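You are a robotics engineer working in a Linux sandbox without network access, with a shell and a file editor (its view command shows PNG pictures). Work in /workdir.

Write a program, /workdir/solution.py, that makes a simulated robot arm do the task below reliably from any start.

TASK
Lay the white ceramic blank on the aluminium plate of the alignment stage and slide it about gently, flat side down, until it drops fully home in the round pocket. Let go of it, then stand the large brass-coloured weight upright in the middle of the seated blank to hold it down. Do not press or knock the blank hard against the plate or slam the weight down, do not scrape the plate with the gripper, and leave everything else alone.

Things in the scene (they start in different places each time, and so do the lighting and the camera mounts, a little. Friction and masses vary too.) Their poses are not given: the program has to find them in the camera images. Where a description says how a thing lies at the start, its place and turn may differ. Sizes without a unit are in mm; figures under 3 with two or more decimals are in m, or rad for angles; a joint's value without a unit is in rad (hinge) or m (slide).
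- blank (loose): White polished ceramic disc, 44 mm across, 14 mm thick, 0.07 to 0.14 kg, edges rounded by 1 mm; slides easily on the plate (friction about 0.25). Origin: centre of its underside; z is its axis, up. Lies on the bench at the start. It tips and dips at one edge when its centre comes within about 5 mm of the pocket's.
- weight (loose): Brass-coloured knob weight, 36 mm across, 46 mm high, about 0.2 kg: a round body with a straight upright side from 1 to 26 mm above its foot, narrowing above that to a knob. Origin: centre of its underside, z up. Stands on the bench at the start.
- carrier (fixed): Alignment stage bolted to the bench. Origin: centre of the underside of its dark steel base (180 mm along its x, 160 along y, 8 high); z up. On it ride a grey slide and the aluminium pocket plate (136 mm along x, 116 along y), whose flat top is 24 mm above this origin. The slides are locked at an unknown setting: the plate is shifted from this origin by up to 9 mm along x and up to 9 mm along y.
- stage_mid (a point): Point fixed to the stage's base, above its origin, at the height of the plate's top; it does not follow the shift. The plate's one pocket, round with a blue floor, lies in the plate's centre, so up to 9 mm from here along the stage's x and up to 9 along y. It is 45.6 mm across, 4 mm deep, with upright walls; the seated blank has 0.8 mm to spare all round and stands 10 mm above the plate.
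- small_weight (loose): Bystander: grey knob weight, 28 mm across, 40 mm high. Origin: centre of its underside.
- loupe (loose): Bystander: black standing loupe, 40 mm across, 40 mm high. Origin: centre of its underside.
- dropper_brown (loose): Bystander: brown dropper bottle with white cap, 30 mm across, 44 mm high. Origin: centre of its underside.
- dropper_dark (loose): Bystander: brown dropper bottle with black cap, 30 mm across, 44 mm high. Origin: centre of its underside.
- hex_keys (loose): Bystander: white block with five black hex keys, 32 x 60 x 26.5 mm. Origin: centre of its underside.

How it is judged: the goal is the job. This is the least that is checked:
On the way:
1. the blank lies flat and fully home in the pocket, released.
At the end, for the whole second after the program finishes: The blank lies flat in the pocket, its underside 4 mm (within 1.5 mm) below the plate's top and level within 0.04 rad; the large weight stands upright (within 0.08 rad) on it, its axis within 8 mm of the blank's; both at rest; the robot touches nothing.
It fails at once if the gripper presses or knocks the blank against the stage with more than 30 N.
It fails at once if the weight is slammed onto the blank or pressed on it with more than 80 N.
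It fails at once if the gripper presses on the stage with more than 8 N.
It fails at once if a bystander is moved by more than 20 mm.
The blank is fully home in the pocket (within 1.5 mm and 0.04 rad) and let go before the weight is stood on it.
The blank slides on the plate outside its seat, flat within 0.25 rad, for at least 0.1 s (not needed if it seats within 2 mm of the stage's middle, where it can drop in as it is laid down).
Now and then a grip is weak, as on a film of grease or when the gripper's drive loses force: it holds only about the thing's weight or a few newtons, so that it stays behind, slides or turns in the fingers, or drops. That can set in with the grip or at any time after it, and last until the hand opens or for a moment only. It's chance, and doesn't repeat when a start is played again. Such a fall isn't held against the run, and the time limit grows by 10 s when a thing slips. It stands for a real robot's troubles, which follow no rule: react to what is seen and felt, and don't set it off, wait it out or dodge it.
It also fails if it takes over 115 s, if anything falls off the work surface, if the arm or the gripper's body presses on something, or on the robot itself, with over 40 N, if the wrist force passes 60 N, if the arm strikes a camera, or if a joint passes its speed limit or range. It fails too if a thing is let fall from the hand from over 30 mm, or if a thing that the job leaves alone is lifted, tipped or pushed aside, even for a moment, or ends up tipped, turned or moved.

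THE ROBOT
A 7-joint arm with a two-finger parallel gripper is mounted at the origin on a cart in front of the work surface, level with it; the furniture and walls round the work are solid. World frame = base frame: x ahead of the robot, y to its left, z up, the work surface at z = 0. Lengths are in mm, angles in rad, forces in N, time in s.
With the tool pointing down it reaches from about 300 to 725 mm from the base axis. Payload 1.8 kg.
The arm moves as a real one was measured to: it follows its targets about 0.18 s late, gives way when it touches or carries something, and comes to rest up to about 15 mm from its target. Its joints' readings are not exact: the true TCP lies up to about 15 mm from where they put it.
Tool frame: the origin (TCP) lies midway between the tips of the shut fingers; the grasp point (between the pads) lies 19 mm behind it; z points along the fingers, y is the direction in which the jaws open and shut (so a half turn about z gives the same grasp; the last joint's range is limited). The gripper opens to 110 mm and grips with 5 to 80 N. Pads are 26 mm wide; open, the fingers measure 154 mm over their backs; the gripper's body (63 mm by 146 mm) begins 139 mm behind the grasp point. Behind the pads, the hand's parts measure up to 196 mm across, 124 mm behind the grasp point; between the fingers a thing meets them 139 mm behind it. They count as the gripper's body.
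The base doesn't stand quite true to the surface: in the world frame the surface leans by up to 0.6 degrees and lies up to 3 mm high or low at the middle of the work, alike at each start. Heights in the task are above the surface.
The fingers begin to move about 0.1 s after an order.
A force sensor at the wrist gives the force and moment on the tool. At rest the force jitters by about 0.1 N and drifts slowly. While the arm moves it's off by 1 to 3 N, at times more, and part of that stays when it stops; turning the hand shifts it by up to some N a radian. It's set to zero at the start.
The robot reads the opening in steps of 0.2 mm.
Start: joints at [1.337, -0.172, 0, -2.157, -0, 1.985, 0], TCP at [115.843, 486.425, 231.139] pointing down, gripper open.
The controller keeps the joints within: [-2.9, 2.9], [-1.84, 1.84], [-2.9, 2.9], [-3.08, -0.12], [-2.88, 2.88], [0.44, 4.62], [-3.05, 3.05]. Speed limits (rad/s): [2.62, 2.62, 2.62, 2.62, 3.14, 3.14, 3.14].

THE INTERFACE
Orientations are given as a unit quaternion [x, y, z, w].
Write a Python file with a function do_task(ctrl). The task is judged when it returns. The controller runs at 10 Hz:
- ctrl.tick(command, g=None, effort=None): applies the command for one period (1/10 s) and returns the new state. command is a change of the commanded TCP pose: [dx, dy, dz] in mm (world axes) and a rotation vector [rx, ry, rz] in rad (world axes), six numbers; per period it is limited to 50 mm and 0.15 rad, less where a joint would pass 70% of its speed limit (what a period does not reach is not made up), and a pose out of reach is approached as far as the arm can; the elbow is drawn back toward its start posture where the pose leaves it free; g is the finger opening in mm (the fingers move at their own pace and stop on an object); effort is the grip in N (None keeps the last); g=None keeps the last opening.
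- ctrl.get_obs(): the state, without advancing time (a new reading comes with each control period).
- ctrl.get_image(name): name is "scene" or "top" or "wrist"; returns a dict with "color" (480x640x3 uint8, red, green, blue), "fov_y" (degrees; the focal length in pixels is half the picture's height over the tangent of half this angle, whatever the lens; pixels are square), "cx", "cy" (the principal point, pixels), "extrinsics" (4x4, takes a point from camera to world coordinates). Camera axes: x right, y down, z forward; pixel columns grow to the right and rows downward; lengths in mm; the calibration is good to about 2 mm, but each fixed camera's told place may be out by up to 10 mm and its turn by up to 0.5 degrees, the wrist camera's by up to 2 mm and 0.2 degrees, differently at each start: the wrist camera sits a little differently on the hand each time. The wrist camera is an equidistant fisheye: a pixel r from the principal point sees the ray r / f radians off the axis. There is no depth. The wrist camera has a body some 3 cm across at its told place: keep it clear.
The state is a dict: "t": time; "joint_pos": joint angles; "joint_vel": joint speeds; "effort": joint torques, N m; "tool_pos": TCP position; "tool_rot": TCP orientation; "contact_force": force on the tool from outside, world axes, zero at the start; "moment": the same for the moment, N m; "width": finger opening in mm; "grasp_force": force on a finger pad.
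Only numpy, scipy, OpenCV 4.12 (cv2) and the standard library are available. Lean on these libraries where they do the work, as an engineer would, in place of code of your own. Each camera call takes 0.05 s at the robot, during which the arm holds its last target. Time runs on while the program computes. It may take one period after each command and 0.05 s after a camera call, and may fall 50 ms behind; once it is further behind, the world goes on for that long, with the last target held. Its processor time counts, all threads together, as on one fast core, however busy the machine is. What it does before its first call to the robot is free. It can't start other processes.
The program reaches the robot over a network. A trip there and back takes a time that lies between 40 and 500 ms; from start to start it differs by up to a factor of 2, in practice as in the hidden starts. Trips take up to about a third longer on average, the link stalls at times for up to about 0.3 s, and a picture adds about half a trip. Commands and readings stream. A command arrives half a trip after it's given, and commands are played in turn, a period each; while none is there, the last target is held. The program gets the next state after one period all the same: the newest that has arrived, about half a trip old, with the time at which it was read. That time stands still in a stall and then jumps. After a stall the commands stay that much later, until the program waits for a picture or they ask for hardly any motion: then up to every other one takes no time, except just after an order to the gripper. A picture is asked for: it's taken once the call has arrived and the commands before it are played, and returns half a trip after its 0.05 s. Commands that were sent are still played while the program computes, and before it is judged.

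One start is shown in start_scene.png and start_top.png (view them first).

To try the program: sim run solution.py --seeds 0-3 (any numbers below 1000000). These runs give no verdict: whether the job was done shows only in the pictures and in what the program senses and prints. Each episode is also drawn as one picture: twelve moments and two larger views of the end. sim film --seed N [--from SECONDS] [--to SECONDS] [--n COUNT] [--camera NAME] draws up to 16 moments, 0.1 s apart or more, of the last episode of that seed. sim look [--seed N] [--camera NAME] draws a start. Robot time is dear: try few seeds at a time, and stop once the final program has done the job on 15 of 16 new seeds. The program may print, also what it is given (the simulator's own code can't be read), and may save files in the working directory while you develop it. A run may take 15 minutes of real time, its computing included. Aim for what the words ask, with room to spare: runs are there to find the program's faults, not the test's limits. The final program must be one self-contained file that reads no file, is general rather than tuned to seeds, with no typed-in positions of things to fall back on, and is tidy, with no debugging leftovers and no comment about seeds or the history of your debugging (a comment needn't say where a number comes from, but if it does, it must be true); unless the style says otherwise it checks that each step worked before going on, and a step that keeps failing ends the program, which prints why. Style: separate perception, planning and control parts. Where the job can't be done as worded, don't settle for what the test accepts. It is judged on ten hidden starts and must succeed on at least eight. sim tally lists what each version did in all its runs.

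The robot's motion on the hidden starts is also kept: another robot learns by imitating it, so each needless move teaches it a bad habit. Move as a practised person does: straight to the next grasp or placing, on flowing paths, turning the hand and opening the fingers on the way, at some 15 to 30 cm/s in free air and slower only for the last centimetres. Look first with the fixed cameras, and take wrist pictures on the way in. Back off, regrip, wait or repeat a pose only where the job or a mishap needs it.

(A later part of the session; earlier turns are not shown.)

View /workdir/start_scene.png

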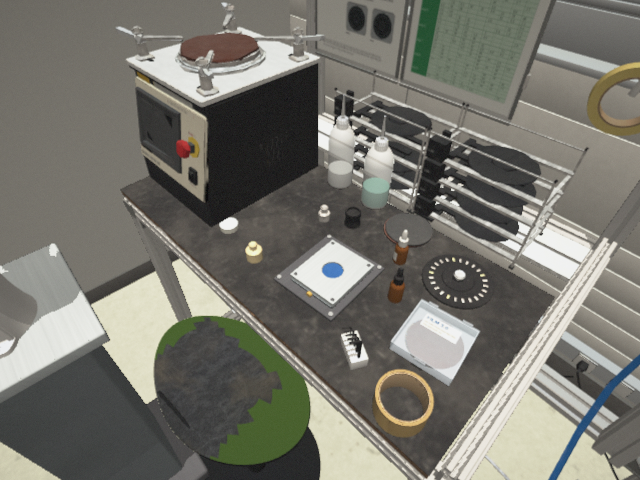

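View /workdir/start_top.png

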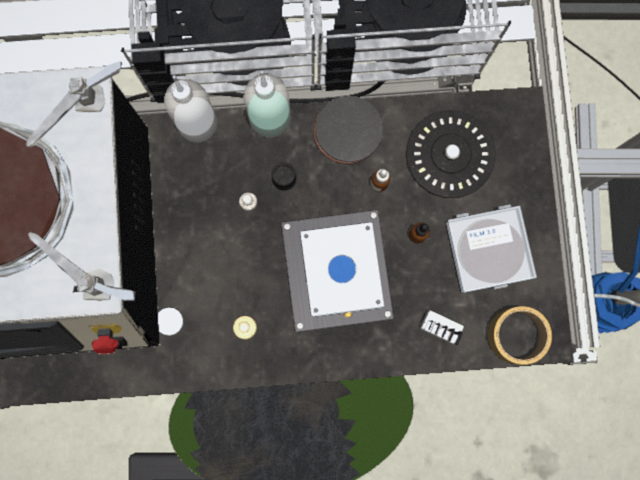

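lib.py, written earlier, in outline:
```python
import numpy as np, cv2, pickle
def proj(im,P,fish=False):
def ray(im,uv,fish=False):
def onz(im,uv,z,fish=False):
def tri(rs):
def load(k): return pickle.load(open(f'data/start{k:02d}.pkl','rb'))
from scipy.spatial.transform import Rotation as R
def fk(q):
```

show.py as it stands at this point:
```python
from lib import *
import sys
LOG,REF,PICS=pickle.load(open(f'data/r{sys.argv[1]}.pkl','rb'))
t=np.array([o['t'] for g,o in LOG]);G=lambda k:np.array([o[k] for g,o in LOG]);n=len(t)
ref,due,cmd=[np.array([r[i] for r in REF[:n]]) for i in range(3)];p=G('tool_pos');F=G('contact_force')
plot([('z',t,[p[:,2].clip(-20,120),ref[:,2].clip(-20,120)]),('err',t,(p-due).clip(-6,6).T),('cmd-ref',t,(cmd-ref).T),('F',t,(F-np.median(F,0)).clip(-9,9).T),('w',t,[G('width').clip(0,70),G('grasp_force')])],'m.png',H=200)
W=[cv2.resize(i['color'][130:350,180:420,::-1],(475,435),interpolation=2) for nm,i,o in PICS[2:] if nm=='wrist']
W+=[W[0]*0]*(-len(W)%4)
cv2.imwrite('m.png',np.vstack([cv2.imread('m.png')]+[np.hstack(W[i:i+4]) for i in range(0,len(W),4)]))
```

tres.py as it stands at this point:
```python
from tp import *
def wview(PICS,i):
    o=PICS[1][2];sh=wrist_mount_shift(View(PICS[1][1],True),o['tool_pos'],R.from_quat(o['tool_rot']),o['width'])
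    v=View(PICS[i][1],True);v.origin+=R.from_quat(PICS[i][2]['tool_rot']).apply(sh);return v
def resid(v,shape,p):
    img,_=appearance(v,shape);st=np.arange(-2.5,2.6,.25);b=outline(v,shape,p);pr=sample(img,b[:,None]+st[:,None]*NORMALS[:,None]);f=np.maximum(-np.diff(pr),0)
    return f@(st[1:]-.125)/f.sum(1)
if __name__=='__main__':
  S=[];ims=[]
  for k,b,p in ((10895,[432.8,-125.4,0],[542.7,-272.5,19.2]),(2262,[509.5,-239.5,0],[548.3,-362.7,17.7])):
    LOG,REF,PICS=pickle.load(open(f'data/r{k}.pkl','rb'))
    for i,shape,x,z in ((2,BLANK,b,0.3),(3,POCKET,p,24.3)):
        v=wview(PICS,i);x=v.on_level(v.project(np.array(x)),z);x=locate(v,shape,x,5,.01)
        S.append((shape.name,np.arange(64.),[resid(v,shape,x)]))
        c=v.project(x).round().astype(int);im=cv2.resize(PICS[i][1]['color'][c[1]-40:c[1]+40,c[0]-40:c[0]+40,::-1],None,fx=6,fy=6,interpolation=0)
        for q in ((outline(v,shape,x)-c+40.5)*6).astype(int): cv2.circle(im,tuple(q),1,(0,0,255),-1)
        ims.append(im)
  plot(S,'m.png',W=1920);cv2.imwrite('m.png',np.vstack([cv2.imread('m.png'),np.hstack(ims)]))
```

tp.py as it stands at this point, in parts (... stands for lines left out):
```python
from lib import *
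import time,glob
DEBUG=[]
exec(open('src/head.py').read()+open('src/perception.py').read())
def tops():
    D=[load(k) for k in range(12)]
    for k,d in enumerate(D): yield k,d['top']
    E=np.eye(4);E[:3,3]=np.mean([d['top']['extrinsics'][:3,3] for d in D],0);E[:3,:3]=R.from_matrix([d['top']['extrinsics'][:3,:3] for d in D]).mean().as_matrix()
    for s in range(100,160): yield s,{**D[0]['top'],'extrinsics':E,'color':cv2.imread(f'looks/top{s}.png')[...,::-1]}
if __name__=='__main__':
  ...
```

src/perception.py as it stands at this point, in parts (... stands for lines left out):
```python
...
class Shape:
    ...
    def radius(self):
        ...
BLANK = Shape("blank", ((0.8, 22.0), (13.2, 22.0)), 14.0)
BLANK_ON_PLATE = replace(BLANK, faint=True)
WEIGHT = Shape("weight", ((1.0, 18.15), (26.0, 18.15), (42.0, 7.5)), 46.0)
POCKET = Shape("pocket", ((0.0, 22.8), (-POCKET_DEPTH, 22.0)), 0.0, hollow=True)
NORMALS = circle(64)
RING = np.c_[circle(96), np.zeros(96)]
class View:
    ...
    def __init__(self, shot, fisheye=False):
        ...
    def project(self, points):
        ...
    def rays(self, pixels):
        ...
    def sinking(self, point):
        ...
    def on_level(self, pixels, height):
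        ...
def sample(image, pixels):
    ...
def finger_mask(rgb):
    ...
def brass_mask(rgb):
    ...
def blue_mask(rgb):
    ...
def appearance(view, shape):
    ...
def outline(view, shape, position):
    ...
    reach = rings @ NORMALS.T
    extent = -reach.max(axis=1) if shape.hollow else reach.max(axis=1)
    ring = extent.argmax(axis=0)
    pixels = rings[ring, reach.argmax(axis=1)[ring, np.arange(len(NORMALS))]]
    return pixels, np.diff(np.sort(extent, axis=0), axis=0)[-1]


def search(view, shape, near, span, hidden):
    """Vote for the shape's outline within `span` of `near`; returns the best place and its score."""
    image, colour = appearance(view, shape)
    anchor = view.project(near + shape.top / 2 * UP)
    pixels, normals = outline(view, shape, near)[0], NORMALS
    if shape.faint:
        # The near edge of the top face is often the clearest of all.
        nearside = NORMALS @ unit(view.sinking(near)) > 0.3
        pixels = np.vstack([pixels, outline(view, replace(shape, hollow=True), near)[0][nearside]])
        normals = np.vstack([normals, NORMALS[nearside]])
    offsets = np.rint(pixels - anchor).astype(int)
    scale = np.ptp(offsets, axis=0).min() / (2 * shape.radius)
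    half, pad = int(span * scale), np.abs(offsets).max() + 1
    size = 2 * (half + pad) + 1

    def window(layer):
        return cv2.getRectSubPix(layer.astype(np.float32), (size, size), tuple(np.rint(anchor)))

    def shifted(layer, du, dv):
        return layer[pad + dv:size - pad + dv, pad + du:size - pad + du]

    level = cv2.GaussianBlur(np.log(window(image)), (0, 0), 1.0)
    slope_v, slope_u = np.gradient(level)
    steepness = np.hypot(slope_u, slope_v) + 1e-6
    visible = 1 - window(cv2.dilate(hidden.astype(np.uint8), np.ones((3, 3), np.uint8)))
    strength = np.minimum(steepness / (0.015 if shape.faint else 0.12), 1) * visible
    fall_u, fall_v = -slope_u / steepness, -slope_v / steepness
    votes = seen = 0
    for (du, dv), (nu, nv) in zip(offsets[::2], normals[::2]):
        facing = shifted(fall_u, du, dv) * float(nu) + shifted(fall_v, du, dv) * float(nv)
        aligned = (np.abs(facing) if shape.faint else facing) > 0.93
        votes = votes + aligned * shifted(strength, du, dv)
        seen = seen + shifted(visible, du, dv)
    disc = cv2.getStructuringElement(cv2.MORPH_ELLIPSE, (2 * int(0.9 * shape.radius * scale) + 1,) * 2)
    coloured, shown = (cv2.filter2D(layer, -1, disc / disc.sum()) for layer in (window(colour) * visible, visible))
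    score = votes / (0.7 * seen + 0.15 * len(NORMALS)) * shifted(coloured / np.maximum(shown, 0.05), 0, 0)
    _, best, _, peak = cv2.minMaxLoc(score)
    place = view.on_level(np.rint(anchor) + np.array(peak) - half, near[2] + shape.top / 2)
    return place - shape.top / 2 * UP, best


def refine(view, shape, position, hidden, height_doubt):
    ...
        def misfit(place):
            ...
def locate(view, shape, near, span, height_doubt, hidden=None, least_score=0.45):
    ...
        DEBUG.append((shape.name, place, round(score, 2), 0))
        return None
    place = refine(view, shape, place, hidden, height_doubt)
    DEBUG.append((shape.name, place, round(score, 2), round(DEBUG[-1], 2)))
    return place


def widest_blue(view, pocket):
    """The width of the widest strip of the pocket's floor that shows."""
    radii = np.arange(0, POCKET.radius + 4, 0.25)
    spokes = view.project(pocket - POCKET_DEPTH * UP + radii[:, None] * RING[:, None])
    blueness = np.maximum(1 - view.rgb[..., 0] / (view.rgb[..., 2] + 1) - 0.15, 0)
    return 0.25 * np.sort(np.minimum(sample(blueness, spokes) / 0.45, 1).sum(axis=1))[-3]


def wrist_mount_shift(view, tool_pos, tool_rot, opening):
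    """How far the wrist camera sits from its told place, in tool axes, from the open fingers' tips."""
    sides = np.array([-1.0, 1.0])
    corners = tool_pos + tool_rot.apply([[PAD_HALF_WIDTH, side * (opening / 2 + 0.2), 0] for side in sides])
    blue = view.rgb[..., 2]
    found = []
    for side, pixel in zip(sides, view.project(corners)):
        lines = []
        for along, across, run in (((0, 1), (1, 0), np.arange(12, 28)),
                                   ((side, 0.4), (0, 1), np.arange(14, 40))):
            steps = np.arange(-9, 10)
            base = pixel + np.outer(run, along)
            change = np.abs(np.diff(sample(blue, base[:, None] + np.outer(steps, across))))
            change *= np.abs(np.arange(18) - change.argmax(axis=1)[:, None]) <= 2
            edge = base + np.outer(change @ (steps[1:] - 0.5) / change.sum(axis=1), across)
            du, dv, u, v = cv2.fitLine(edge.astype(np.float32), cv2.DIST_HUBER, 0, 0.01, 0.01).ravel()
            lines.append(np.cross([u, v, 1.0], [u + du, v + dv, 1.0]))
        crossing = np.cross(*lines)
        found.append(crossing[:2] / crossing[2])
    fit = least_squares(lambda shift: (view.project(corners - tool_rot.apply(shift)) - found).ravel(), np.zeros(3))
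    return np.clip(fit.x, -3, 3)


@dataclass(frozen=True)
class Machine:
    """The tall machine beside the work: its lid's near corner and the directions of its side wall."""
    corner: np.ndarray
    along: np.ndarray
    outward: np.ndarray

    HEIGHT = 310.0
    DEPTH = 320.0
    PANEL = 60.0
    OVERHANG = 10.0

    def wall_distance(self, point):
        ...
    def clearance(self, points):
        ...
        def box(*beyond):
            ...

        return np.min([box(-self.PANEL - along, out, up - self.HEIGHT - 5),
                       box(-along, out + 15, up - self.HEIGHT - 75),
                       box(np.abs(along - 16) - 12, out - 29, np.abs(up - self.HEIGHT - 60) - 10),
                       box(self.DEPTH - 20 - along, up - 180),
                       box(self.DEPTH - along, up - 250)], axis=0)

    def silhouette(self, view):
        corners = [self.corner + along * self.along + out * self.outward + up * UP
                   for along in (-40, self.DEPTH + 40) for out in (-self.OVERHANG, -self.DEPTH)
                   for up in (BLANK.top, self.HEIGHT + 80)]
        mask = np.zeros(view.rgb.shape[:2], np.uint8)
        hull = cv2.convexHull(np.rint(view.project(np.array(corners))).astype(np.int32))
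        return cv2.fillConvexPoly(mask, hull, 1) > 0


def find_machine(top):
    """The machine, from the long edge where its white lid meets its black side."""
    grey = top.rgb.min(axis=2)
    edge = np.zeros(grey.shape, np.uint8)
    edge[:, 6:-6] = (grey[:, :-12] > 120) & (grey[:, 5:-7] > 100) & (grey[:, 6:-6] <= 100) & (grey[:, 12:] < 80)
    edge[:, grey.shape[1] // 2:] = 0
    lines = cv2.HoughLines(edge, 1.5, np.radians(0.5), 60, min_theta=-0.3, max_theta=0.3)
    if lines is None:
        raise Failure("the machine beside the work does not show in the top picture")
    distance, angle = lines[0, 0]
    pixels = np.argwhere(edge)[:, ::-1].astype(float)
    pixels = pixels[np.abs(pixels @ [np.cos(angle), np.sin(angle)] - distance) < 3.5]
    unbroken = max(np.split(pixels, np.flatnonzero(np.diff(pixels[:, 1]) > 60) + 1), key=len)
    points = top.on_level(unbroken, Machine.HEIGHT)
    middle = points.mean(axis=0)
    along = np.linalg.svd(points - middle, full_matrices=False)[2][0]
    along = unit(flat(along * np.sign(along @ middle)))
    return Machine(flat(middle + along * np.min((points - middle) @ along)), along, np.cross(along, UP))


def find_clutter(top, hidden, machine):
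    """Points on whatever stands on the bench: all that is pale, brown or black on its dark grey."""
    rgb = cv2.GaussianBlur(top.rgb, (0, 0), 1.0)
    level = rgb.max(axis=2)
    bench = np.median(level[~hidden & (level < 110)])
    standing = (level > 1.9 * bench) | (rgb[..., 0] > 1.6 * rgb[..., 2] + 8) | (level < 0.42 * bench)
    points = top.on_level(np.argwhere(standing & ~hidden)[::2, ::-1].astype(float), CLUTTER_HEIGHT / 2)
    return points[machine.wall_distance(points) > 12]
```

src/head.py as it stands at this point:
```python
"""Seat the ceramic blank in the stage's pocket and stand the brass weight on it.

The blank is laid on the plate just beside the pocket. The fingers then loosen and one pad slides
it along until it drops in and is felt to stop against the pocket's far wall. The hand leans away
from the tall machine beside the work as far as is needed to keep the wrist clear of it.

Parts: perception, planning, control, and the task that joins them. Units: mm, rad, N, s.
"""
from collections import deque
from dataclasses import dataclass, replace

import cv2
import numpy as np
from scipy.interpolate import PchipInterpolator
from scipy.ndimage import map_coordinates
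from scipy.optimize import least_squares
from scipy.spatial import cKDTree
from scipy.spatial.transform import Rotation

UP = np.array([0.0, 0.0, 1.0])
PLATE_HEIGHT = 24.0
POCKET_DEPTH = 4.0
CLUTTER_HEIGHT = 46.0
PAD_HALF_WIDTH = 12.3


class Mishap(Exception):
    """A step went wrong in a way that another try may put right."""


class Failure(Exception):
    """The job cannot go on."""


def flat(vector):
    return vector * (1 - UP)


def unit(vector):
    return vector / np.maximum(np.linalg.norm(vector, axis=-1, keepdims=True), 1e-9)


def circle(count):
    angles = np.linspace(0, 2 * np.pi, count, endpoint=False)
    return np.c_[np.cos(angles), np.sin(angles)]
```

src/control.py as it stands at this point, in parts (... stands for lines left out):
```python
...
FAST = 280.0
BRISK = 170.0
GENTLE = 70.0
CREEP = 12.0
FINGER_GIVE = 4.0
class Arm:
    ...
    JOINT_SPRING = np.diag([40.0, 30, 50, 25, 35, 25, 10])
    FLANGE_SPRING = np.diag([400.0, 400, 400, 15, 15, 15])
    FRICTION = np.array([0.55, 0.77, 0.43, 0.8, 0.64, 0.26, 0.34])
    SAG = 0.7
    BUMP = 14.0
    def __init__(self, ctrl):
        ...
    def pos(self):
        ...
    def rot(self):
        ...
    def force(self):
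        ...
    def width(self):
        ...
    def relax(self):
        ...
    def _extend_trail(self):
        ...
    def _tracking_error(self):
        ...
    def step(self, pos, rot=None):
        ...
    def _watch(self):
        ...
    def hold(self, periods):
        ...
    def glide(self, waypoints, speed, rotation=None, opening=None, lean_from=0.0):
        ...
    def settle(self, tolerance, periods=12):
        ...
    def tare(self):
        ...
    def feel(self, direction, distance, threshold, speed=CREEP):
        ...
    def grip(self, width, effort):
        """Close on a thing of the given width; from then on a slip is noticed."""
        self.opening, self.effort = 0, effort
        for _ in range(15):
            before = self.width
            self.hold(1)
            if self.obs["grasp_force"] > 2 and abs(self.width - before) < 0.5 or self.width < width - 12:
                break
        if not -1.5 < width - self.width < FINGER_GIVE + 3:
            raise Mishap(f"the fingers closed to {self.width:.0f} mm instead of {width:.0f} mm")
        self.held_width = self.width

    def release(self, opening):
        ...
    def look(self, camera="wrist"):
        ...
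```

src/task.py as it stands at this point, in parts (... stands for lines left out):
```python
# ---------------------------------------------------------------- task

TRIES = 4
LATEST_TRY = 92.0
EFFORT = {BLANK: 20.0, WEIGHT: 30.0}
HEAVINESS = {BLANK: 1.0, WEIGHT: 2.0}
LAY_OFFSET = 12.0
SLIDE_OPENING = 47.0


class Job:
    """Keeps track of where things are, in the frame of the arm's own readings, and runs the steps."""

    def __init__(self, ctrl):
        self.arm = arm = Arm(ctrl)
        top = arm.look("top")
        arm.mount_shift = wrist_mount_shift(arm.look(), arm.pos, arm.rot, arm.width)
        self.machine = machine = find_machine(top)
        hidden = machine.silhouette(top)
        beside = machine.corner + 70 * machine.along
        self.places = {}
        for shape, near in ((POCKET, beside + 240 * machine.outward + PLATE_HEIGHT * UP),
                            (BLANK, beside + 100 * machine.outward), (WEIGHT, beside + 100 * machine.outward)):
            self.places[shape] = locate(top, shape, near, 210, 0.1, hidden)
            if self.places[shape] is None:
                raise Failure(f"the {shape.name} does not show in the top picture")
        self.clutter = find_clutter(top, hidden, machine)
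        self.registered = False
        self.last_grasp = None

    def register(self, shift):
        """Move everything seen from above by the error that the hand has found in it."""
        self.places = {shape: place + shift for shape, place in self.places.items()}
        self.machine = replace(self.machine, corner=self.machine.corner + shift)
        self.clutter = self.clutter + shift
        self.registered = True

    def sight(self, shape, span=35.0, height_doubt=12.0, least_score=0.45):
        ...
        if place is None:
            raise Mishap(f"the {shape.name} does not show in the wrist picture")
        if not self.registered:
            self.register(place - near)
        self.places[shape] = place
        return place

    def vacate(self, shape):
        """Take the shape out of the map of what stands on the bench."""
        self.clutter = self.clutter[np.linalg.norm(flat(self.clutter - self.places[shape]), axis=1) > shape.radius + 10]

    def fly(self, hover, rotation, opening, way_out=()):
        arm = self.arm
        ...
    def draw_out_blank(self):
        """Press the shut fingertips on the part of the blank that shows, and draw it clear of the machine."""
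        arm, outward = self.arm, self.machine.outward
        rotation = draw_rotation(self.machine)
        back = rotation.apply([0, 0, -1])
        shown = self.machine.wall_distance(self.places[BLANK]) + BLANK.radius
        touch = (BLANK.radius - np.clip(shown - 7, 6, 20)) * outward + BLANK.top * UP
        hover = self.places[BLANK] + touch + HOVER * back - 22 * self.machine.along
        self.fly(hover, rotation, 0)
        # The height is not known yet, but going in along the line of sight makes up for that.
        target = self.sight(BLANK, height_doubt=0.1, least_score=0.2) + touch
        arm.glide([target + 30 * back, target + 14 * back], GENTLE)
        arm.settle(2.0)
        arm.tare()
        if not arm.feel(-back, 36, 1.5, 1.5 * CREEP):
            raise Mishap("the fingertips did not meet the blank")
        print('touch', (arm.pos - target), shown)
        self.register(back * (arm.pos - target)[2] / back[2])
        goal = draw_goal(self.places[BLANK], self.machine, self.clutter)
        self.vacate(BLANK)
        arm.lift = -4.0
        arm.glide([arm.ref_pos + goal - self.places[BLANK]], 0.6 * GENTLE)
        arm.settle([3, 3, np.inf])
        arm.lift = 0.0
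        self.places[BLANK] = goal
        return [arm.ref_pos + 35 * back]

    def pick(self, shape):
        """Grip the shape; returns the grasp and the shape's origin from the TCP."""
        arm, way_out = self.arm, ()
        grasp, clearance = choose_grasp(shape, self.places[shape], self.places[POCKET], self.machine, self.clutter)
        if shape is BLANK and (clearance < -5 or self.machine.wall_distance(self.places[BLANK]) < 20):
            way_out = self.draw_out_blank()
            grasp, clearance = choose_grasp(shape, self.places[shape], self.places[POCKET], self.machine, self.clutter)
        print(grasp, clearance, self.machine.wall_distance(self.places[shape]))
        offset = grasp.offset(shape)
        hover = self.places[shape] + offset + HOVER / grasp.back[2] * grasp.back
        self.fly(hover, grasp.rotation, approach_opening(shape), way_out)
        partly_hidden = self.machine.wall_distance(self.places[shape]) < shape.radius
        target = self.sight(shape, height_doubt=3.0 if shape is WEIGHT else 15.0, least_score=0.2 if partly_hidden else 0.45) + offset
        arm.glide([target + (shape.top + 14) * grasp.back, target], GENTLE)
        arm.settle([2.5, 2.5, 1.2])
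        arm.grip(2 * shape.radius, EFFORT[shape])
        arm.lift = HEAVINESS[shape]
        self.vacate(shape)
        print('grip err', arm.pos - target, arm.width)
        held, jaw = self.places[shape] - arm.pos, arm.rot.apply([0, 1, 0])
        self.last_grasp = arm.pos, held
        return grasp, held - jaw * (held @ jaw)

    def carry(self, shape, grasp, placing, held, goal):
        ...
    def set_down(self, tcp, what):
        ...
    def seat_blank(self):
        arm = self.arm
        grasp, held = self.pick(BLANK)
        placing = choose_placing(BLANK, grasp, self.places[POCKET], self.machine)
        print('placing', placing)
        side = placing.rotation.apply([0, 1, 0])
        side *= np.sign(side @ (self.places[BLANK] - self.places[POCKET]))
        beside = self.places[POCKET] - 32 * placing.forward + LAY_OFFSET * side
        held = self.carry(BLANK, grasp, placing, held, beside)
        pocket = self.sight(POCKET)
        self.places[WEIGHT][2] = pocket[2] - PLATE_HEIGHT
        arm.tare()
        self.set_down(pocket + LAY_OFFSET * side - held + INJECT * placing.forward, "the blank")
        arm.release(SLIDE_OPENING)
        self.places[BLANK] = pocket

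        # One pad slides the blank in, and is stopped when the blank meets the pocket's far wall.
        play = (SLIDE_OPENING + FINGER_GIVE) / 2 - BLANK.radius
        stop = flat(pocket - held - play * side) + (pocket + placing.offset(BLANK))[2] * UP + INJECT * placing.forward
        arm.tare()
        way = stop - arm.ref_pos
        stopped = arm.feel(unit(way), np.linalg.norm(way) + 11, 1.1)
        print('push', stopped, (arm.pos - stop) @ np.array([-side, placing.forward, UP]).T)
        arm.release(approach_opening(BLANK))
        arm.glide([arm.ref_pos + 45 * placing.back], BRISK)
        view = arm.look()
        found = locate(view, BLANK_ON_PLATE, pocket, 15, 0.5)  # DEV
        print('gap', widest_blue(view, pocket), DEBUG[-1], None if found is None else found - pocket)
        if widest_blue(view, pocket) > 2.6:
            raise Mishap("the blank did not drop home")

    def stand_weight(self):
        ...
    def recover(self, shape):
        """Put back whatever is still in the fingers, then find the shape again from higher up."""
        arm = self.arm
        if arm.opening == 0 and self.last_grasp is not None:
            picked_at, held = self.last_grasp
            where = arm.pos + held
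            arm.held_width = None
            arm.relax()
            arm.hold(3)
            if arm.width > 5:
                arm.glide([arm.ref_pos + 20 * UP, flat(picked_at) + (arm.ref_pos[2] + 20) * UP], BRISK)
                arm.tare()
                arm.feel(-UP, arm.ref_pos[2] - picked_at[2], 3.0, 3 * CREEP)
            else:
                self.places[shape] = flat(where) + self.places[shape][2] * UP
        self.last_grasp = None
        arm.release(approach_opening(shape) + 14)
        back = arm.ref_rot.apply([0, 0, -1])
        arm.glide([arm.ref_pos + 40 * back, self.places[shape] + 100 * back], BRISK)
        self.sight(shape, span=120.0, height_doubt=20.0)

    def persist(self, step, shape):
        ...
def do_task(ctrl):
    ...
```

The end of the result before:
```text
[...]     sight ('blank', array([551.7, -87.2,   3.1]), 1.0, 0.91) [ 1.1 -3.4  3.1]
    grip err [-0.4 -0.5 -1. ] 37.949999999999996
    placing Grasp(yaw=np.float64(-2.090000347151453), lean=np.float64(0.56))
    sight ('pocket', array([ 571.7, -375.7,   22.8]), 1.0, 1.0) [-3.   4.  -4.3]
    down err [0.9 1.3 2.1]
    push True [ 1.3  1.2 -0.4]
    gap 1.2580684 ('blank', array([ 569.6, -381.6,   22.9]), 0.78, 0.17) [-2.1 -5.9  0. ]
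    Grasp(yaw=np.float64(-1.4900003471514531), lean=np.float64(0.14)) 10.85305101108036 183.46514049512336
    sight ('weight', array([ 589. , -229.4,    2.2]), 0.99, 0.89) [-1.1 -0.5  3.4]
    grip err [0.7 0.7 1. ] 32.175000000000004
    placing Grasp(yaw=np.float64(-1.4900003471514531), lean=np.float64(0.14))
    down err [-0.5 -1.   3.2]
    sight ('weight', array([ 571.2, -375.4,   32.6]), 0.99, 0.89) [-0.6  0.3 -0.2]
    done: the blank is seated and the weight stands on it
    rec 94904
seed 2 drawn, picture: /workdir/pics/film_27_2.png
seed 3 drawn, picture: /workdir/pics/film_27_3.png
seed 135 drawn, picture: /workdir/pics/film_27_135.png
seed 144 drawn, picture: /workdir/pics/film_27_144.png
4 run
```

```bash
cd /workdir; python3 -c "
from lib import *
L=[]
for k in (6899,88888):
  LOG,REF,PICS=pickle.load(open(f'data/r{k}.pkl','rb'));L+=[PICS[2][1]['color'][...,::-1],PICS[3][1]['color'][...,::-1]]
cv2.imwrite('m2.png',np.vstack([np.hstack(L[:2]),np.hstack(L[2:])]))"; python3 show.py 94904
```

View /workdir/m2.png

View /workdir/m.png

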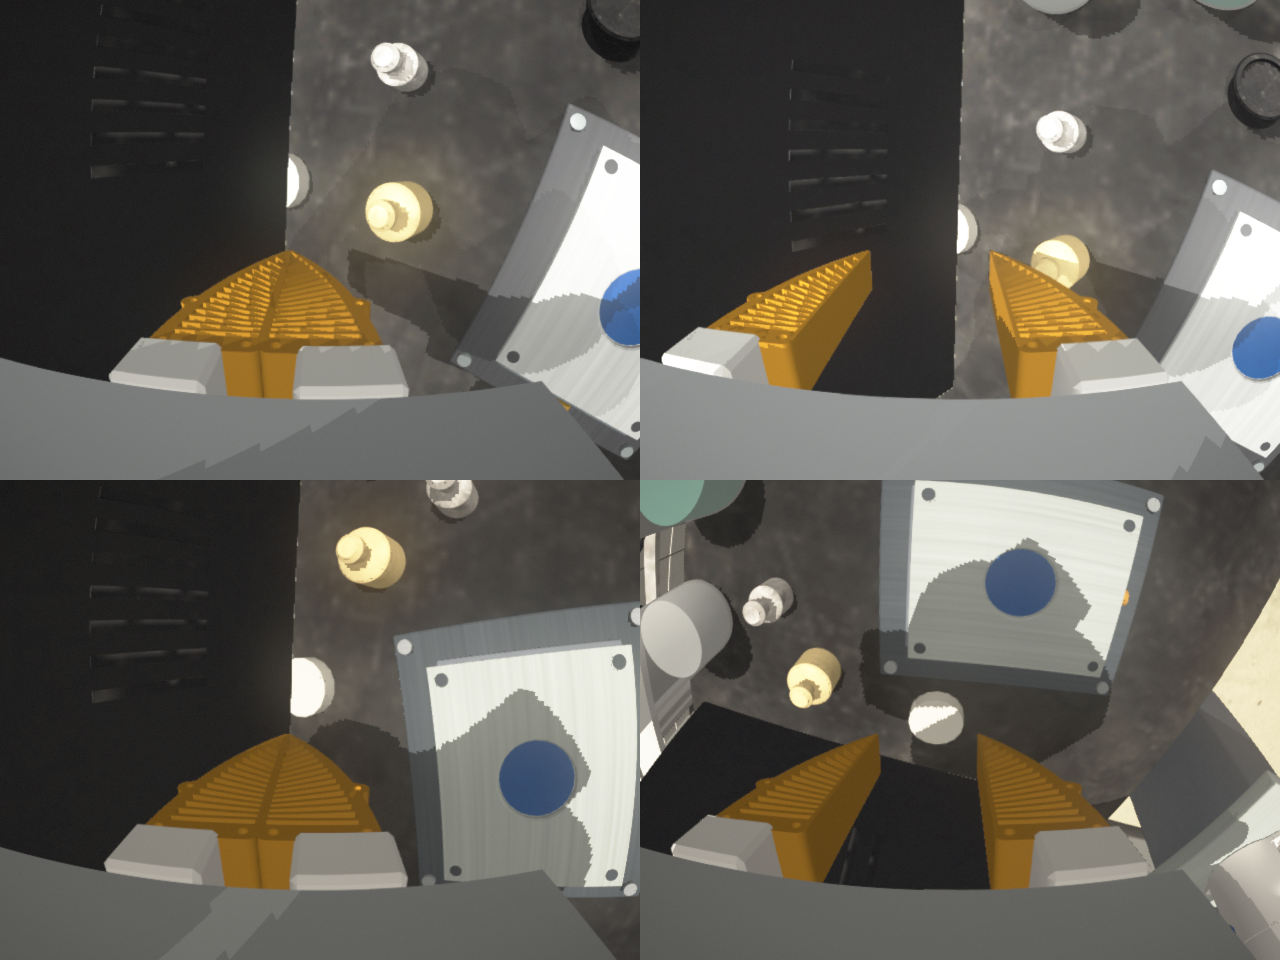

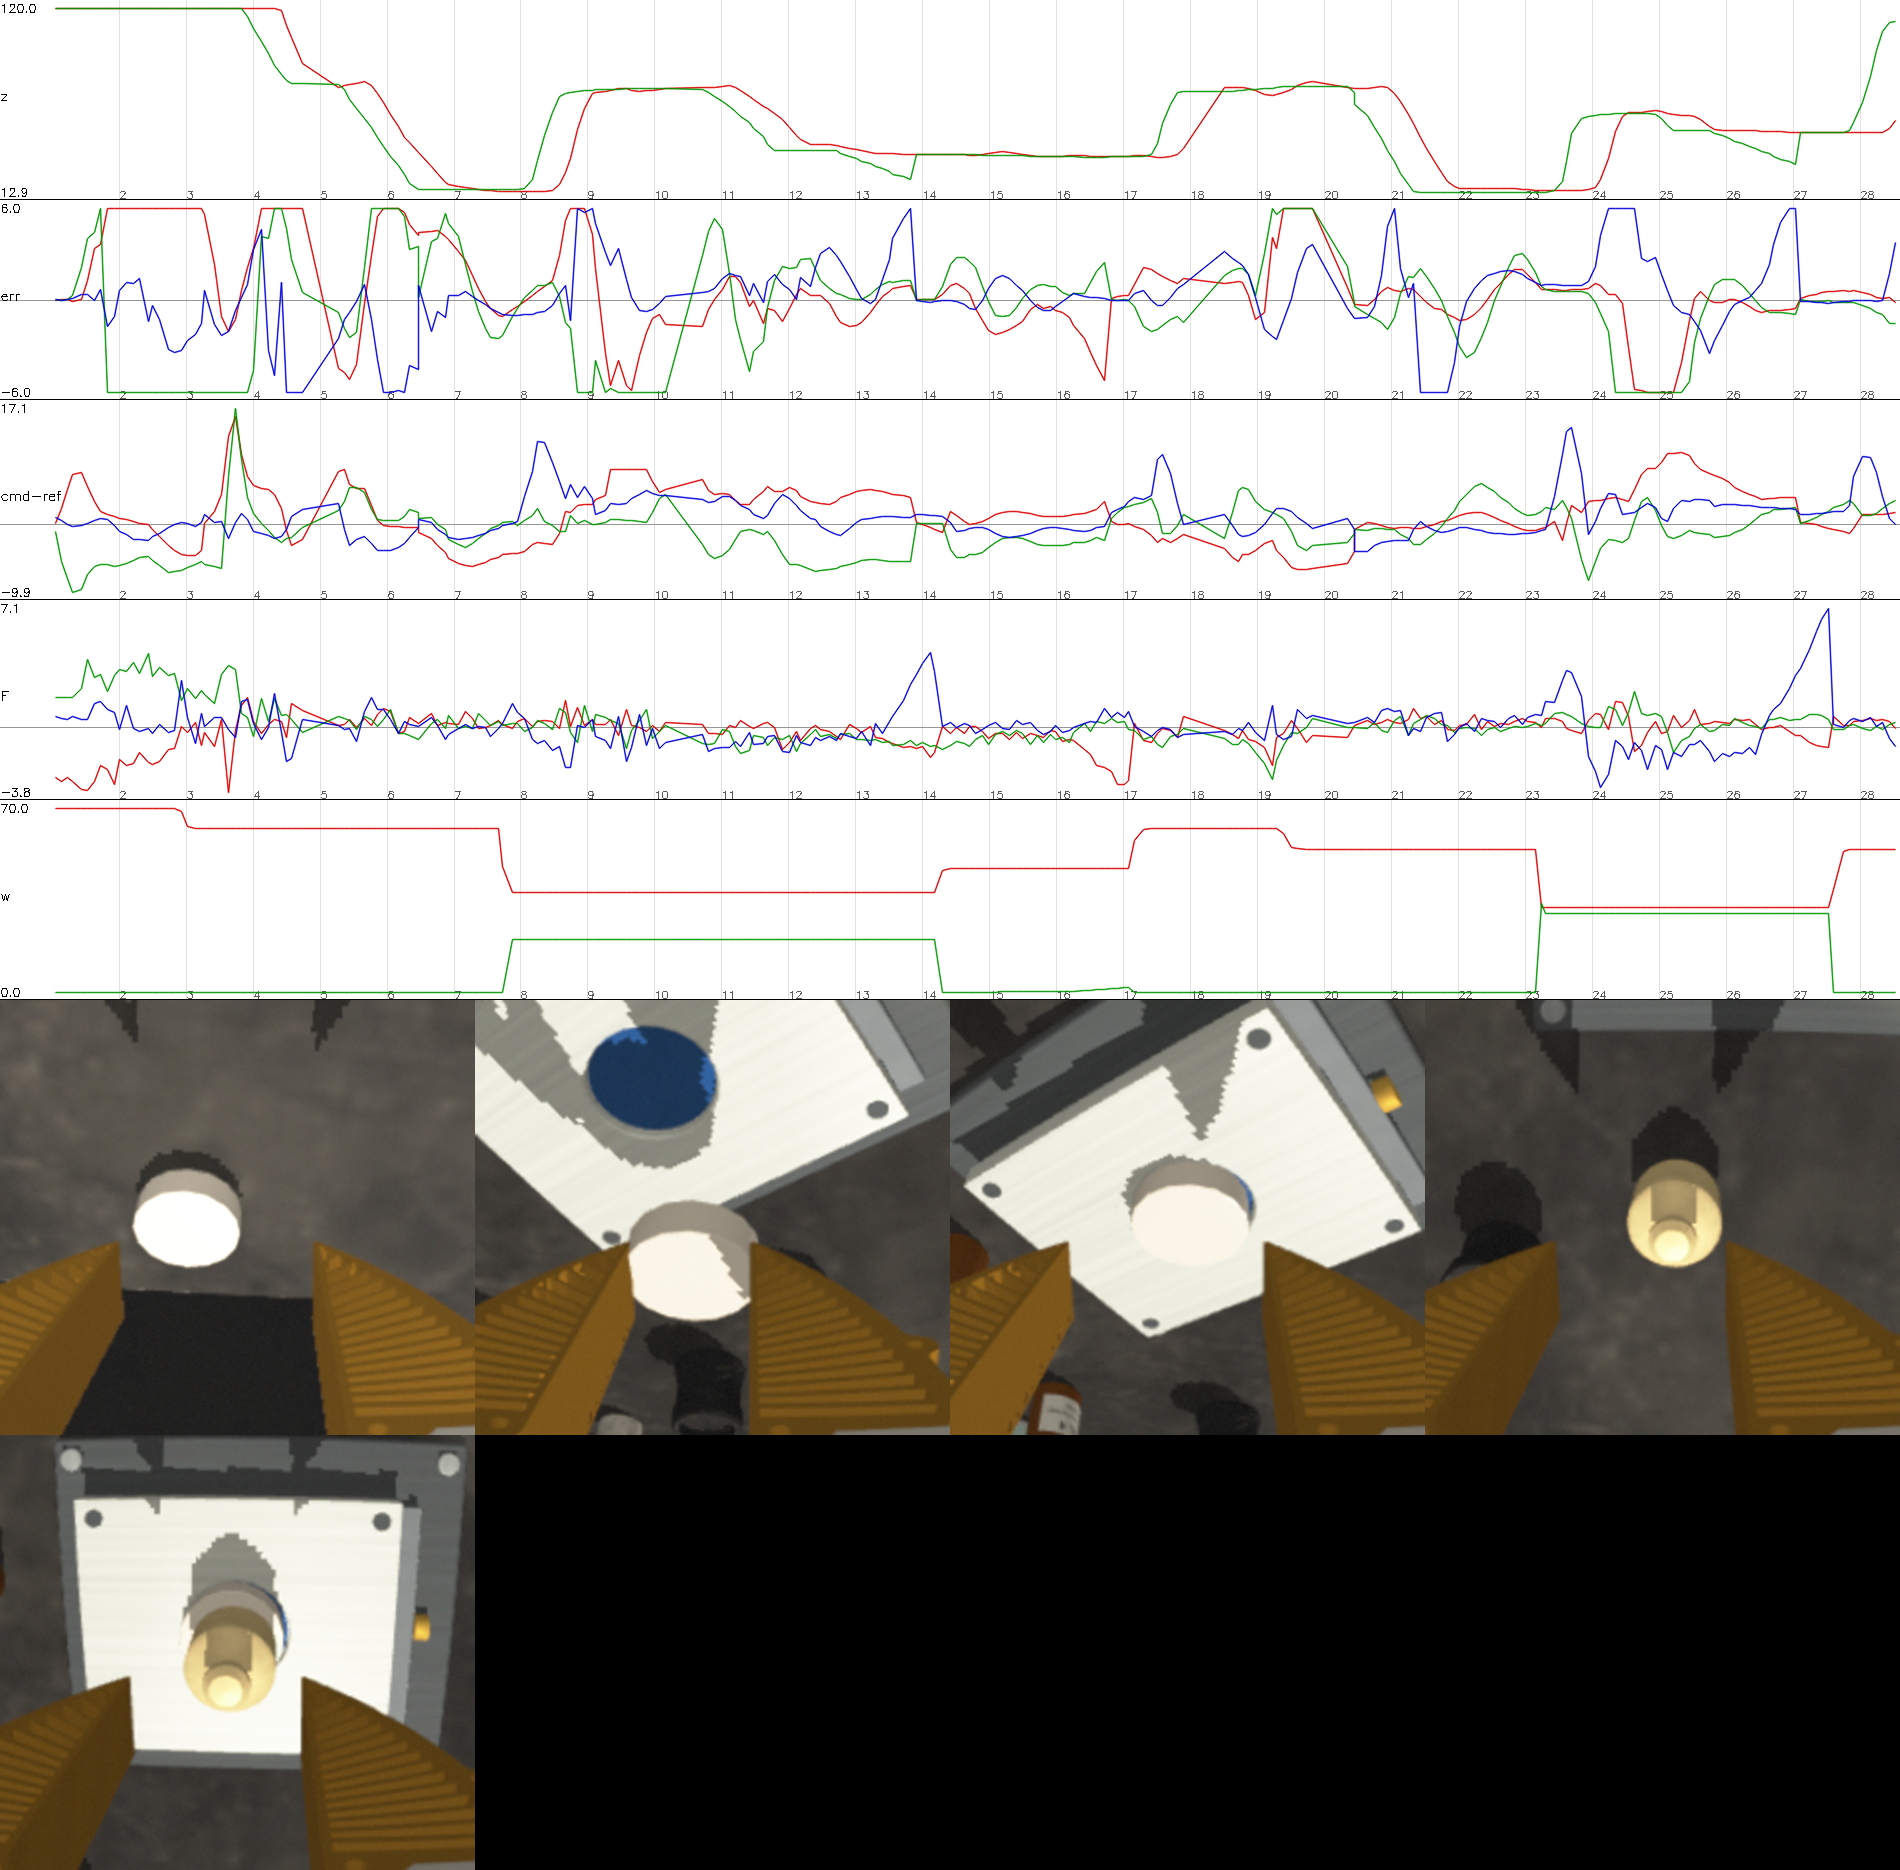

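```bash
cd /workdir; python3 - <<'E'
s=open('src/perception.py').read()
a=s.index("def search");b=s.index("def widest_blue")
s=s[:a]+'''def search(view, shape, near, span, hidden, exposed):
    """Vote for the exposed part of the shape's outline within `span` of `near`; returns the place and its score."""
    image, colour = appearance(view, shape)
    anchor = np.rint(view.project(near + shape.top / 2 * UP))
    pixels = outline(view, shape, near)[0]
    half = int(span * np.ptp(pixels, axis=0).min() / (2 * shape.radius))
    pixels, normals = pixels[exposed], NORMALS[exposed]
    if shape.faint:
        # The near edge of the top face is often the clearest of all.
        nearside = NORMALS @ unit(view.sinking(near)) > 0.3
        pixels = np.vstack([pixels, outline(view, replace(shape, hollow=True), near)[0][nearside]])
        normals = np.vstack([normals, NORMALS[nearside]])
    offsets = np.rint(pixels - anchor).astype(np.int32)
    pad = int(np.abs(offsets).max()) + 1
    size = 2 * (half + pad) + 1

    def window(layer):
        return cv2.getRectSubPix(layer.astype(np.float32), (size, size), tuple(anchor))

    def shifted(layer, du, dv):
        return layer[pad + dv:size - pad + dv, pad + du:size - pad + du]

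    slope_v, slope_u = np.gradient(cv2.GaussianBlur(np.log(window(image)), (0, 0), 1.0))
    steepness = np.hypot(slope_u, slope_v) + 1e-6
    visible = 1 - window(cv2.dilate(hidden.astype(np.uint8), np.ones((3, 3), np.uint8)))
    strength = np.minimum(steepness / (0.015 if shape.faint else 0.12), 1) * visible
    fall_u, fall_v = -slope_u / steepness, -slope_v / steepness
    votes = seen = 0
    for (du, dv), (nu, nv) in zip(offsets[::2], normals[::2].tolist()):
        facing = shifted(fall_u, du, dv) * nu + shifted(fall_v, du, dv) * nv
        aligned = (np.abs(facing) if shape.faint else facing) > 0.93
        votes = votes + aligned * shifted(strength, du, dv)
        seen = seen + shifted(visible, du, dv)
    body = cv2.fillConvexPoly(np.zeros((2 * pad + 1,) * 2, np.float32), cv2.convexHull(offsets + pad), 1)
    coloured, shown = (cv2.filter2D(layer, -1, body / body.sum()) for layer in (window(colour) * visible, visible))
    score = votes / (0.7 * seen + 0.15 * len(offsets)) * shifted(coloured / np.maximum(shown, 0.05), 0, 0)
    _, best, _, peak = cv2.minMaxLoc(score)
    return view.on_level(anchor + peak - half, near[2] + shape.top / 2) - shape.top / 2 * UP, best


def refine(view, shape, position, height_doubt, hidden, exposed):
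    """Fit the shape's outline to the picture's edges. Its apparent size gives its height."""
    image, _ = appearance(view, shape)
    blocked = cv2.dilate(hidden.astype(np.uint8), np.ones((5, 5), np.uint8))
    height = position[2]
    for reach in (4.0, 3.0, 2.5):
        steps = np.arange(-reach, reach + 0.1, 0.5)
        middles = steps[1:] - 0.25
        base, band = outline(view, shape, position)
        profiles = sample(image, base[:, None] + steps[:, None] * NORMALS[:, None])
        fall = np.abs(np.diff(profiles)) if shape.faint else np.maximum(-np.diff(profiles), 0)
        fall *= np.abs(middles - middles[np.argmax(fall / profiles[:, 1:], axis=1), None]) <= 1.5
        edge = base + NORMALS * (fall @ middles / (fall.sum(axis=1) + 1e-6))[:, None]
        usable = fall.sum(axis=1) > (0.03 if shape.faint else 0.25) * profiles.min(axis=1)
        usable &= exposed & (sample(blocked, edge) == 0)
        if view.fisheye and not shape.hollow:
            # Where only a sliver of the side wall shows, its two edges blur into one.
            usable &= (band < 0.3) | (band > 2.8) | (NORMALS @ view.sinking(position) < 0)

        def misfit(move):
            gaps = np.sum((outline(view, shape, position + move)[0] - edge) * NORMALS, axis=1)[usable]
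            softened = np.sign(gaps) * np.sqrt(np.log1p((gaps / 0.4) ** 2))
            return np.r_[softened, 2 * (position[2] + move[2] - height) / height_doubt]

        position = position + least_squares(misfit, np.zeros(3), max_nfev=10).x
    return position


def locate(view, shape, near, span, height_doubt, hidden=None, machine=None):
    """Where the shape is and how well it matches, from 0 to 1.

    Pixels that are `hidden` do not count, nor does the part that the `machine` is expected to cover.
    """
    if hidden is None:
        hidden = finger_mask(view.rgb)
    exposed = np.ones(len(NORMALS), bool)
    if machine is not None:
        exposed = ~machine.hides(view, outline(view, shape, near)[0], margin=2.0)
        exposed |= NORMALS @ unit(view.project(near + machine.outward) - view.project(near)) > 0.75
    place, score = search(view, shape, near, span, hidden, exposed)
    DEBUG.append((shape.name, place, round(score, 2)))
    return refine(view, shape, place, height_doubt, hidden, exposed), score


'''+s[b:]
a=s.index("    def silhouette");b=s.index("def find_machine")
s=s[:a]+'''    def overlaps(self, point, radius):
        return (self.wall_distance(point) < radius) & ((point - self.corner) @ self.along > -self.FOOT - radius)

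    def hides(self, view, pixels, margin=0.0):
        """Whether the machine, which stands on feet, covers the bench at these pixels."""
        return self.overlaps(view.on_level(pixels, self.GAP), margin)


'''+s[b:]
s=s.replace("    PANEL = 60.0\n","    PANEL = 60.0\n    FOOT = 42.0\n    GAP = 17.0\n")
s=s.replace('''def find_clutter''','''def find_blank_under(scene, machine):
    """A blank that lies wholly under the machine's edge, from the sliver of its side that shows, or None."""
    along = np.arange(-machine.FOOT, machine.DEPTH - 60, 2.0)
    foot = machine.corner - machine.OVERHANG * machine.outward + np.outer(along, machine.along)
    strip = foot[:, None] + np.outer(np.arange(-12, 1, 2), machine.outward) + 4 * UP
    level = uniform_filter1d(sample(scene.rgb[..., 2], scene.project(strip)).max(axis=1), 11)
    if level.max() < 1.35 * np.median(level):
        return None
    return foot[level.argmax()] - (BLANK.radius + 2) * machine.outward


def find_clutter''')
open('src/perception.py','w').write(s)
s=open('src/head.py').read()
s=s.replace("import map_coordinates","import map_coordinates, uniform_filter1d")
open('src/head.py','w').write(s)

s=open('src/control.py').read()
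a=s.index("    def feel");b=s.index("    def grip")
s=s[:a]+'''    def feel(self, direction, distance, threshold, speed=CREEP, expected=0.0):
        """Creep along a direction until the force since the last tare resists it; returns whether it did.

        Before the `expected` distance only a much greater force counts.
        """
        start, resisted = self.ref_pos, 0
        for travelled in np.r_[np.arange(0, distance, speed / 10)[1:], [distance] * 6]:
            self.step(start + direction * travelled)
            limit = threshold if travelled >= expected else 4 * threshold
            resisted = resisted + 1 if (self.free_force - self.force) @ direction > limit else 0
            if resisted == 2:
                self.relax()
                return True
        return False

'''+s[b:]
s=s.replace("< FINGER_GIVE + 3:","< FINGER_GIVE + 6:").replace("self.width < width - 12","self.width < width - 14")
open('src/control.py','w').write(s)

s=open('src/task.py').read()
a=s.index("        hidden = machine.silhouette");b=s.index("    def register")
s=s[:a]+'''        hidden = machine.hides(top, np.indices(top.rgb.shape[1::-1]).T)
        self.clutter = find_clutter(top, hidden, machine)
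        self.places = {}
        for shape, out, height in ((POCKET, 240, PLATE_HEIGHT), (WEIGHT, 100, 0), (BLANK, 100, 0)):
            near = machine.corner + 70 * machine.along + out * machine.outward + height * UP
            place, score = locate(top, shape, near, 210, 0.1, hidden)
            print('top', DEBUG[-1])
            if score < GLIMPSE:
                place = self.look_under_machine() if shape is BLANK else None
            if place is None:
                raise Failure(f"the {shape.name} does not show in the fixed cameras' pictures")
            self.places[shape] = place
        self.registered = False
        self.last_grasp = None

    def look_under_machine(self):
        scene = self.arm.look("scene")
        pocket, _ = locate(scene, POCKET, self.places[POCKET], 50, 0.1)
        scene.origin += self.places[POCKET] - pocket
        return find_blank_under(scene, self.machine)

'''+s[b:]
a=s.index("    def sight");b=s.index("    def vacate")
s=s[:a]+'''    def sight(self, shape, span=35.0, height_doubt=12.0):
        """Take a wrist picture and update the shape's place from it."""
        view, near, pocket = self.arm.look(), self.places[shape], self.places[POCKET]
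        covered = self.machine.overlaps(near, shape.radius)
        place, score = locate(view, shape, near, span, height_doubt, machine=self.machine if covered else None)
        if score < CLEAR_SIGHT and shape is BLANK and np.linalg.norm(flat(near - pocket)) < span + 70:
            place, score = locate(view, BLANK_ON_PLATE, flat(near) + pocket[2] * UP, span, 0.1)
            if np.linalg.norm(place - pocket) > 80:
                score = 0
        print('sight', DEBUG[-1], place, place - near)
        if score < CLEAR_SIGHT:
            raise Mishap(f"the {shape.name} does not show in the wrist picture")
        if not self.registered:
            self.register(place - near)
        self.places[shape] = place
        return place

'''+s[b:]
s=s.replace("LAY_OFFSET =","GLIMPSE = 0.42\nCLEAR_SIGHT = 0.55\nLAY_OFFSET =")
s=s.replace("height_doubt=0.1, least_score=0.2)","height_doubt=0.1)")
s=s.replace("""        partly_hidden = self.machine.wall_distance(self.places[shape]) < shape.radius
""","").replace(", least_score=0.2 if partly_hidden else 0.45","")
s=s.replace("self.machine.wall_distance(self.places[BLANK]) < 20","self.machine.overlaps(self.places[BLANK], BLANK.radius)")
s=s.replace("np.linalg.norm(way) + 11, 1.1)","np.linalg.norm(way) + 12, 1.1, expected=np.linalg.norm(way) + 2)")
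s=s.replace("found = locate(view, BLANK_ON_PLATE, pocket, 15, 0.5)","found = locate(view, BLANK_ON_PLATE, pocket, 15, 0.5)[0]")
s=s.replace("""        self.last_grasp = None
        arm.release(approach_opening(shape) + 14)
""","""        if self.last_grasp is not None or arm.width > 5:
            arm.release(approach_opening(shape) + 10)
        self.last_grasp = None
""")
s=s.replace("span=120.0, height_doubt=20.0)","span=110.0 if self.registered else 35.0, height_doubt=20.0)")
open('src/task.py','w').write(s)
E
cat > tp2.py <<'E'
from tres import *
for k,sh in tops():
    v=View(sh);m=find_machine(v);t0=time.time();h=m.hides(v,np.indices(v.rgb.shape[1::-1]).T);o=[]
    for shape,out,z in ((POCKET,240,24),(WEIGHT,100,0),(BLANK,100,0)):
        p,s=locate(v,shape,m.corner+70*m.along+out*m.outward+z*UP,210,.1,h);o.append(f'{p[:2].round()} {s:.2f}')
    print(k,*o,round(m.wall_distance(p)),'%.2f'%(time.time()-t0))
for k in (6899,88888):
    LOG,REF,PICS=pickle.load(open(f'data/r{k}.pkl','rb'));v=View(PICS[0][1]);m=find_machine(v);h=m.hides(v,np.indices(v.rgb.shape[1::-1]).T)
    p,s=locate(v,BLANK,m.corner+70*m.along+100*m.outward,210,.1,h);print(p,s,m.wall_distance(p),locate(wview(PICS,2),BLANK,p,35,.1,machine=m),locate(wview(PICS,2),BLANK,p+[70,0,0],35,.1,machine=m))
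E
python3 tp2.py
```

```text
0 [ 562. -354.] 0.87 [ 522. -116.] 0.93 [ 523. -230.] 0.97 190 0.13
1 [ 507. -297.] 0.93 [424. -78.] 0.95 [ 638. -113.] 0.95 74 0.11
2 [ 580. -202.] 0.86 [689. -78.] 0.99 [595. -30.] 0.79 4 0.12
3 [ 554. -267.] 0.88 [ 690. -166.] 0.97 [ 444. -118.] 1.00 71 0.11
4 [ 525. -344.] 0.90 [ 622. -173.] 0.83 [441. -72.] 0.98 22 0.11
5 [ 547. -351.] 0.89 [ 564. -177.] 0.84 [530. -91.] 0.98 52 0.12
6 [ 539. -351.] 0.86 [562. -63.] 0.82 [ 675. -247.] 0.95 215 0.12
7 [ 561. -213.] 0.90 [ 423. -162.] 0.87 [600. -72.] 0.97 36 0.11
8 [ 562. -308.] 0.88 [ 618. -181.] 0.86 [ 495. -130.] 0.97 89 0.11
9 [ 503. -289.] 0.90 [ 426. -169.] 0.88 [647. -42.] 0.79 6 0.11
10 [ 507. -350.] 0.87 [ 470. -117.] 0.96 [ 583. -235.] 0.97 198 0.11
11 [ 529. -385.] 0.87 [ 565. -144.] 0.91 [ 470. -173.] 0.98 126 0.11
100 [ 582. -270.] 0.84 [ 504. -103.] 0.90 [534. -27.] 0.74 -3 0.11
101 [ 557. -342.] 0.83 [412. -99.] 0.92 [627. -22.] 0.57 -14 0.12
102 [ 502. -377.] 0.90 [666. -92.] 0.97 [ 547. -153.] 0.96 95 0.11
103 [ 528. -398.] 0.88 [511. -75.] 0.86 [ 434. -211.] 0.96 174 0.11
104 [ 556. -328.] 0.91 [ 412. -161.] 0.96 [ 536. -145.] 1.00 98 0.11
105 [ 527. -337.] 0.91 [ 701. -182.] 0.87 [ 608. -126.] 0.95 74 0.12
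106 [ 611. -279.] 0.86 [ 421. -173.] 0.94 [658. -26.] 0.83 12 0.12
107 [ 538. -284.] 0.86 [ 581. -109.] 0.88 [ 587. -238.] 0.33 195 0.12
108 [ 502. -300.] 0.91 [ 667. -251.] 0.93 [ 604. -122.] 0.97 74 0.12
109 [ 475. -249.] 0.91 [ 440. -104.] 0.93 [ 637. -190.] 0.97 153 0.12
110 [ 570. -355.] 0.86 [ 553. -169.] 0.95 [706. -60.] 0.96 29 0.12
111 [ 559. -322.] 0.88 [ 643. -144.] 0.93 [ 545. -185.] 0.99 134 0.12
112 [ 598. -293.] 0.86 [588. -98.] 0.98 [ 474. -193.] 0.99 132 0.11
113 [ 556. -325.] 0.84 [ 446. -159.] 0.83 [ 533. -166.] 0.96 121 0.12
114 [ 541. -332.] 0.89 [ 556. -186.] 0.79 [ 644. -177.] 0.97 139 0.12
115 [ 503. -344.] 0.86 [ 524. -134.] 0.85 [ 428. -111.] 0.99 59 0.11
116 [ 482. -217.] 0.90 [577. -49.] 0.94 [705. -59.] 0.96 47 0.11
117 [ 523. -322.] 0.88 [ 480. -159.] 0.93 [ 710. -132.] 0.96 87 0.11
118 [ 527. -324.] 0.84 [ 509. -175.] 0.90 [622. -72.] 0.94 40 0.12
119 [ 592. -317.] 0.86 [ 477. -241.] 0.83 [ 508. -172.] 0.97 141 0.12
120 [ 518. -310.] 0.88 [ 440. -113.] 0.85 [582. -19.] 0.71 -5 0.12
121 [ 534. -303.] 0.85 [467. -67.] 0.96 [ 550. -166.] 0.97 133 0.12
122 [ 549. -329.] 0.87 [ 430. -164.] 0.94 [656. -12.] 0.69 -6 0.11
123 [ 549. -341.] 0.85 [634. -93.] 0.98 [ 449. -199.] 0.97 154 0.12
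124 [ 490. -353.] 0.90 [ 536. -172.] 0.94 [493. -66.] 0.57 11 0.11
125 [ 524. -364.] 0.88 [ 547. -178.] 0.90 [ 692. -187.] 0.93 143 0.12
126 [ 520. -365.] 0.91 [ 658. -125.] 0.95 [ 569. -156.] 0.99 132 0.12
127 [ 525. -381.] 0.89 [ 578. -181.] 0.97 [622. -78.] 0.98 37 0.12
128 [ 643. -305.] 0.88 [574. -24.] 0.64 [ 513. -200.] 0.99 162 0.11
129 [ 519. -285.] 0.90 [ 494. -162.] 0.96 [663. -27.] 0.69 -4 0.11
130 [ 591. -230.] 0.88 [ 533. -113.] 0.85 [594. -15.] 0.67 -9 0.11
131 [ 564. -385.] 0.88 [ 646. -211.] 0.85 [569. -68.] 0.90 16 0.11
132 [ 552. -335.] 0.87 [657. -71.] 0.97 [ 524. -191.] 0.97 158 0.11
133 [ 495. -372.] 0.88 [ 402. -148.] 0.92 [ 679. -201.] 0.95 166 0.12
134 [ 488. -374.] 0.86 [ 641. -250.] 0.97 [ 448. -132.] 0.99 79 0.11
135 [ 590. -371.] 0.83 [ 610. -224.] 0.95 [577. -83.] 0.94 37 0.12
136 [ 529. -340.] 0.85 [ 623. -207.] 0.86 [583. -88.] 0.96 53 0.12
137 [ 554. -352.] 0.90 [ 451. -226.] 0.85 [ 570. -190.] 0.97 148 0.12
138 [ 516. -334.] 0.87 [ 450. -101.] 0.96 [ 542. -177.] 0.99 138 0.11
139 [ 496. -333.] 0.86 [ 449. -178.] 0.93 [598. -98.] 0.95 56 0.12
140 [ 510. -356.] 0.89 [ 446. -118.] 0.95 [616. -30.] 0.91 16 0.12
141 [ 576. -316.] 0.85 [ 653. -136.] 0.95 [404. -69.] 0.99 37 0.12
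142 [ 501. -320.] 0.90 [ 589. -125.] 0.92 [427. -83.] 0.99 58 0.12
143 [ 557. -341.] 0.83 [ 450. -165.] 0.95 [647. -84.] 0.95 45 0.12
144 [ 574. -273.] 0.86 [ 591. -117.] 0.87 [593. -13.] 0.57 -15 0.11
145 [ 508. -356.] 0.89 [ 531. -128.] 0.86 [ 538. -212.] 0.97 178 0.12
146 [ 584. -261.] 0.81 [ 548. -119.] 0.93 [ 454. -235.] 0.96 179 0.12
147 [ 473. -267.] 0.89 [436. -95.] 0.98 [ 650. -207.] 0.95 189 0.12
148 [ 579. -363.] 0.86 [701. -83.] 0.97 [ 514. -231.] 0.96 176 0.11
149 [ 542. -319.] 0.86 [ 475. -180.] 0.92 [ 594. -178.] 0.95 145 0.11
150 [ 485. -313.] 0.90 [582. -96.] 0.77 [ 678. -141.] 0.94 103 0.12
151 [ 525. -357.] 0.84 [631. -98.] 0.98 [ 529. -141.] 0.99 91 0.11
152 [ 496. -247.] 0.90 [541. -78.] 0.95 [ 680. -193.] 0.95 159 0.11
153 [ 552. -345.] 0.85 [ 411. -249.] 0.91 [ 675. -220.] 0.96 198 0.12
154 [ 539. -318.] 0.86 [ 656. -194.] 0.90 [ 557. -114.] 0.98 77 0.11
155 [ 508. -311.] 0.92 [ 517. -126.] 0.77 [ 643. -160.] 0.96 139 0.11
156 [ 525. -364.] 0.85 [ 536. -149.] 0.97 [ 422. -101.] 0.99 45 0.12
157 [ 652. -191.] 0.87 [ 478. -122.] 0.94 [630. -58.] 0.95 30 0.11
158 [ 501. -313.] 0.87 [540. -60.] 0.99 [ 470. -104.] 0.99 72 0.11
159 [ 495. -376.] 0.87 [ 580. -177.] 0.94 [459. -61.] 0.49 4 0.11
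[581.87 -23.75   0.  ] 0.5660377740859985 -13.302439261757339 (array([590.57, -33.31,  -0.  ]), 0.9858862161636353) (array([624.65, -39.15,   0.  ]), 0.027457784861326218)
[595.41 -30.06  -0.  ] 0.7884949445724487 3.8007140629947314 (array([594.89, -51.24,   0.  ]), 0.981082558631897) (array([635.02, -46.6 ,  -0.  ]), 0.0015366192674264312)
```

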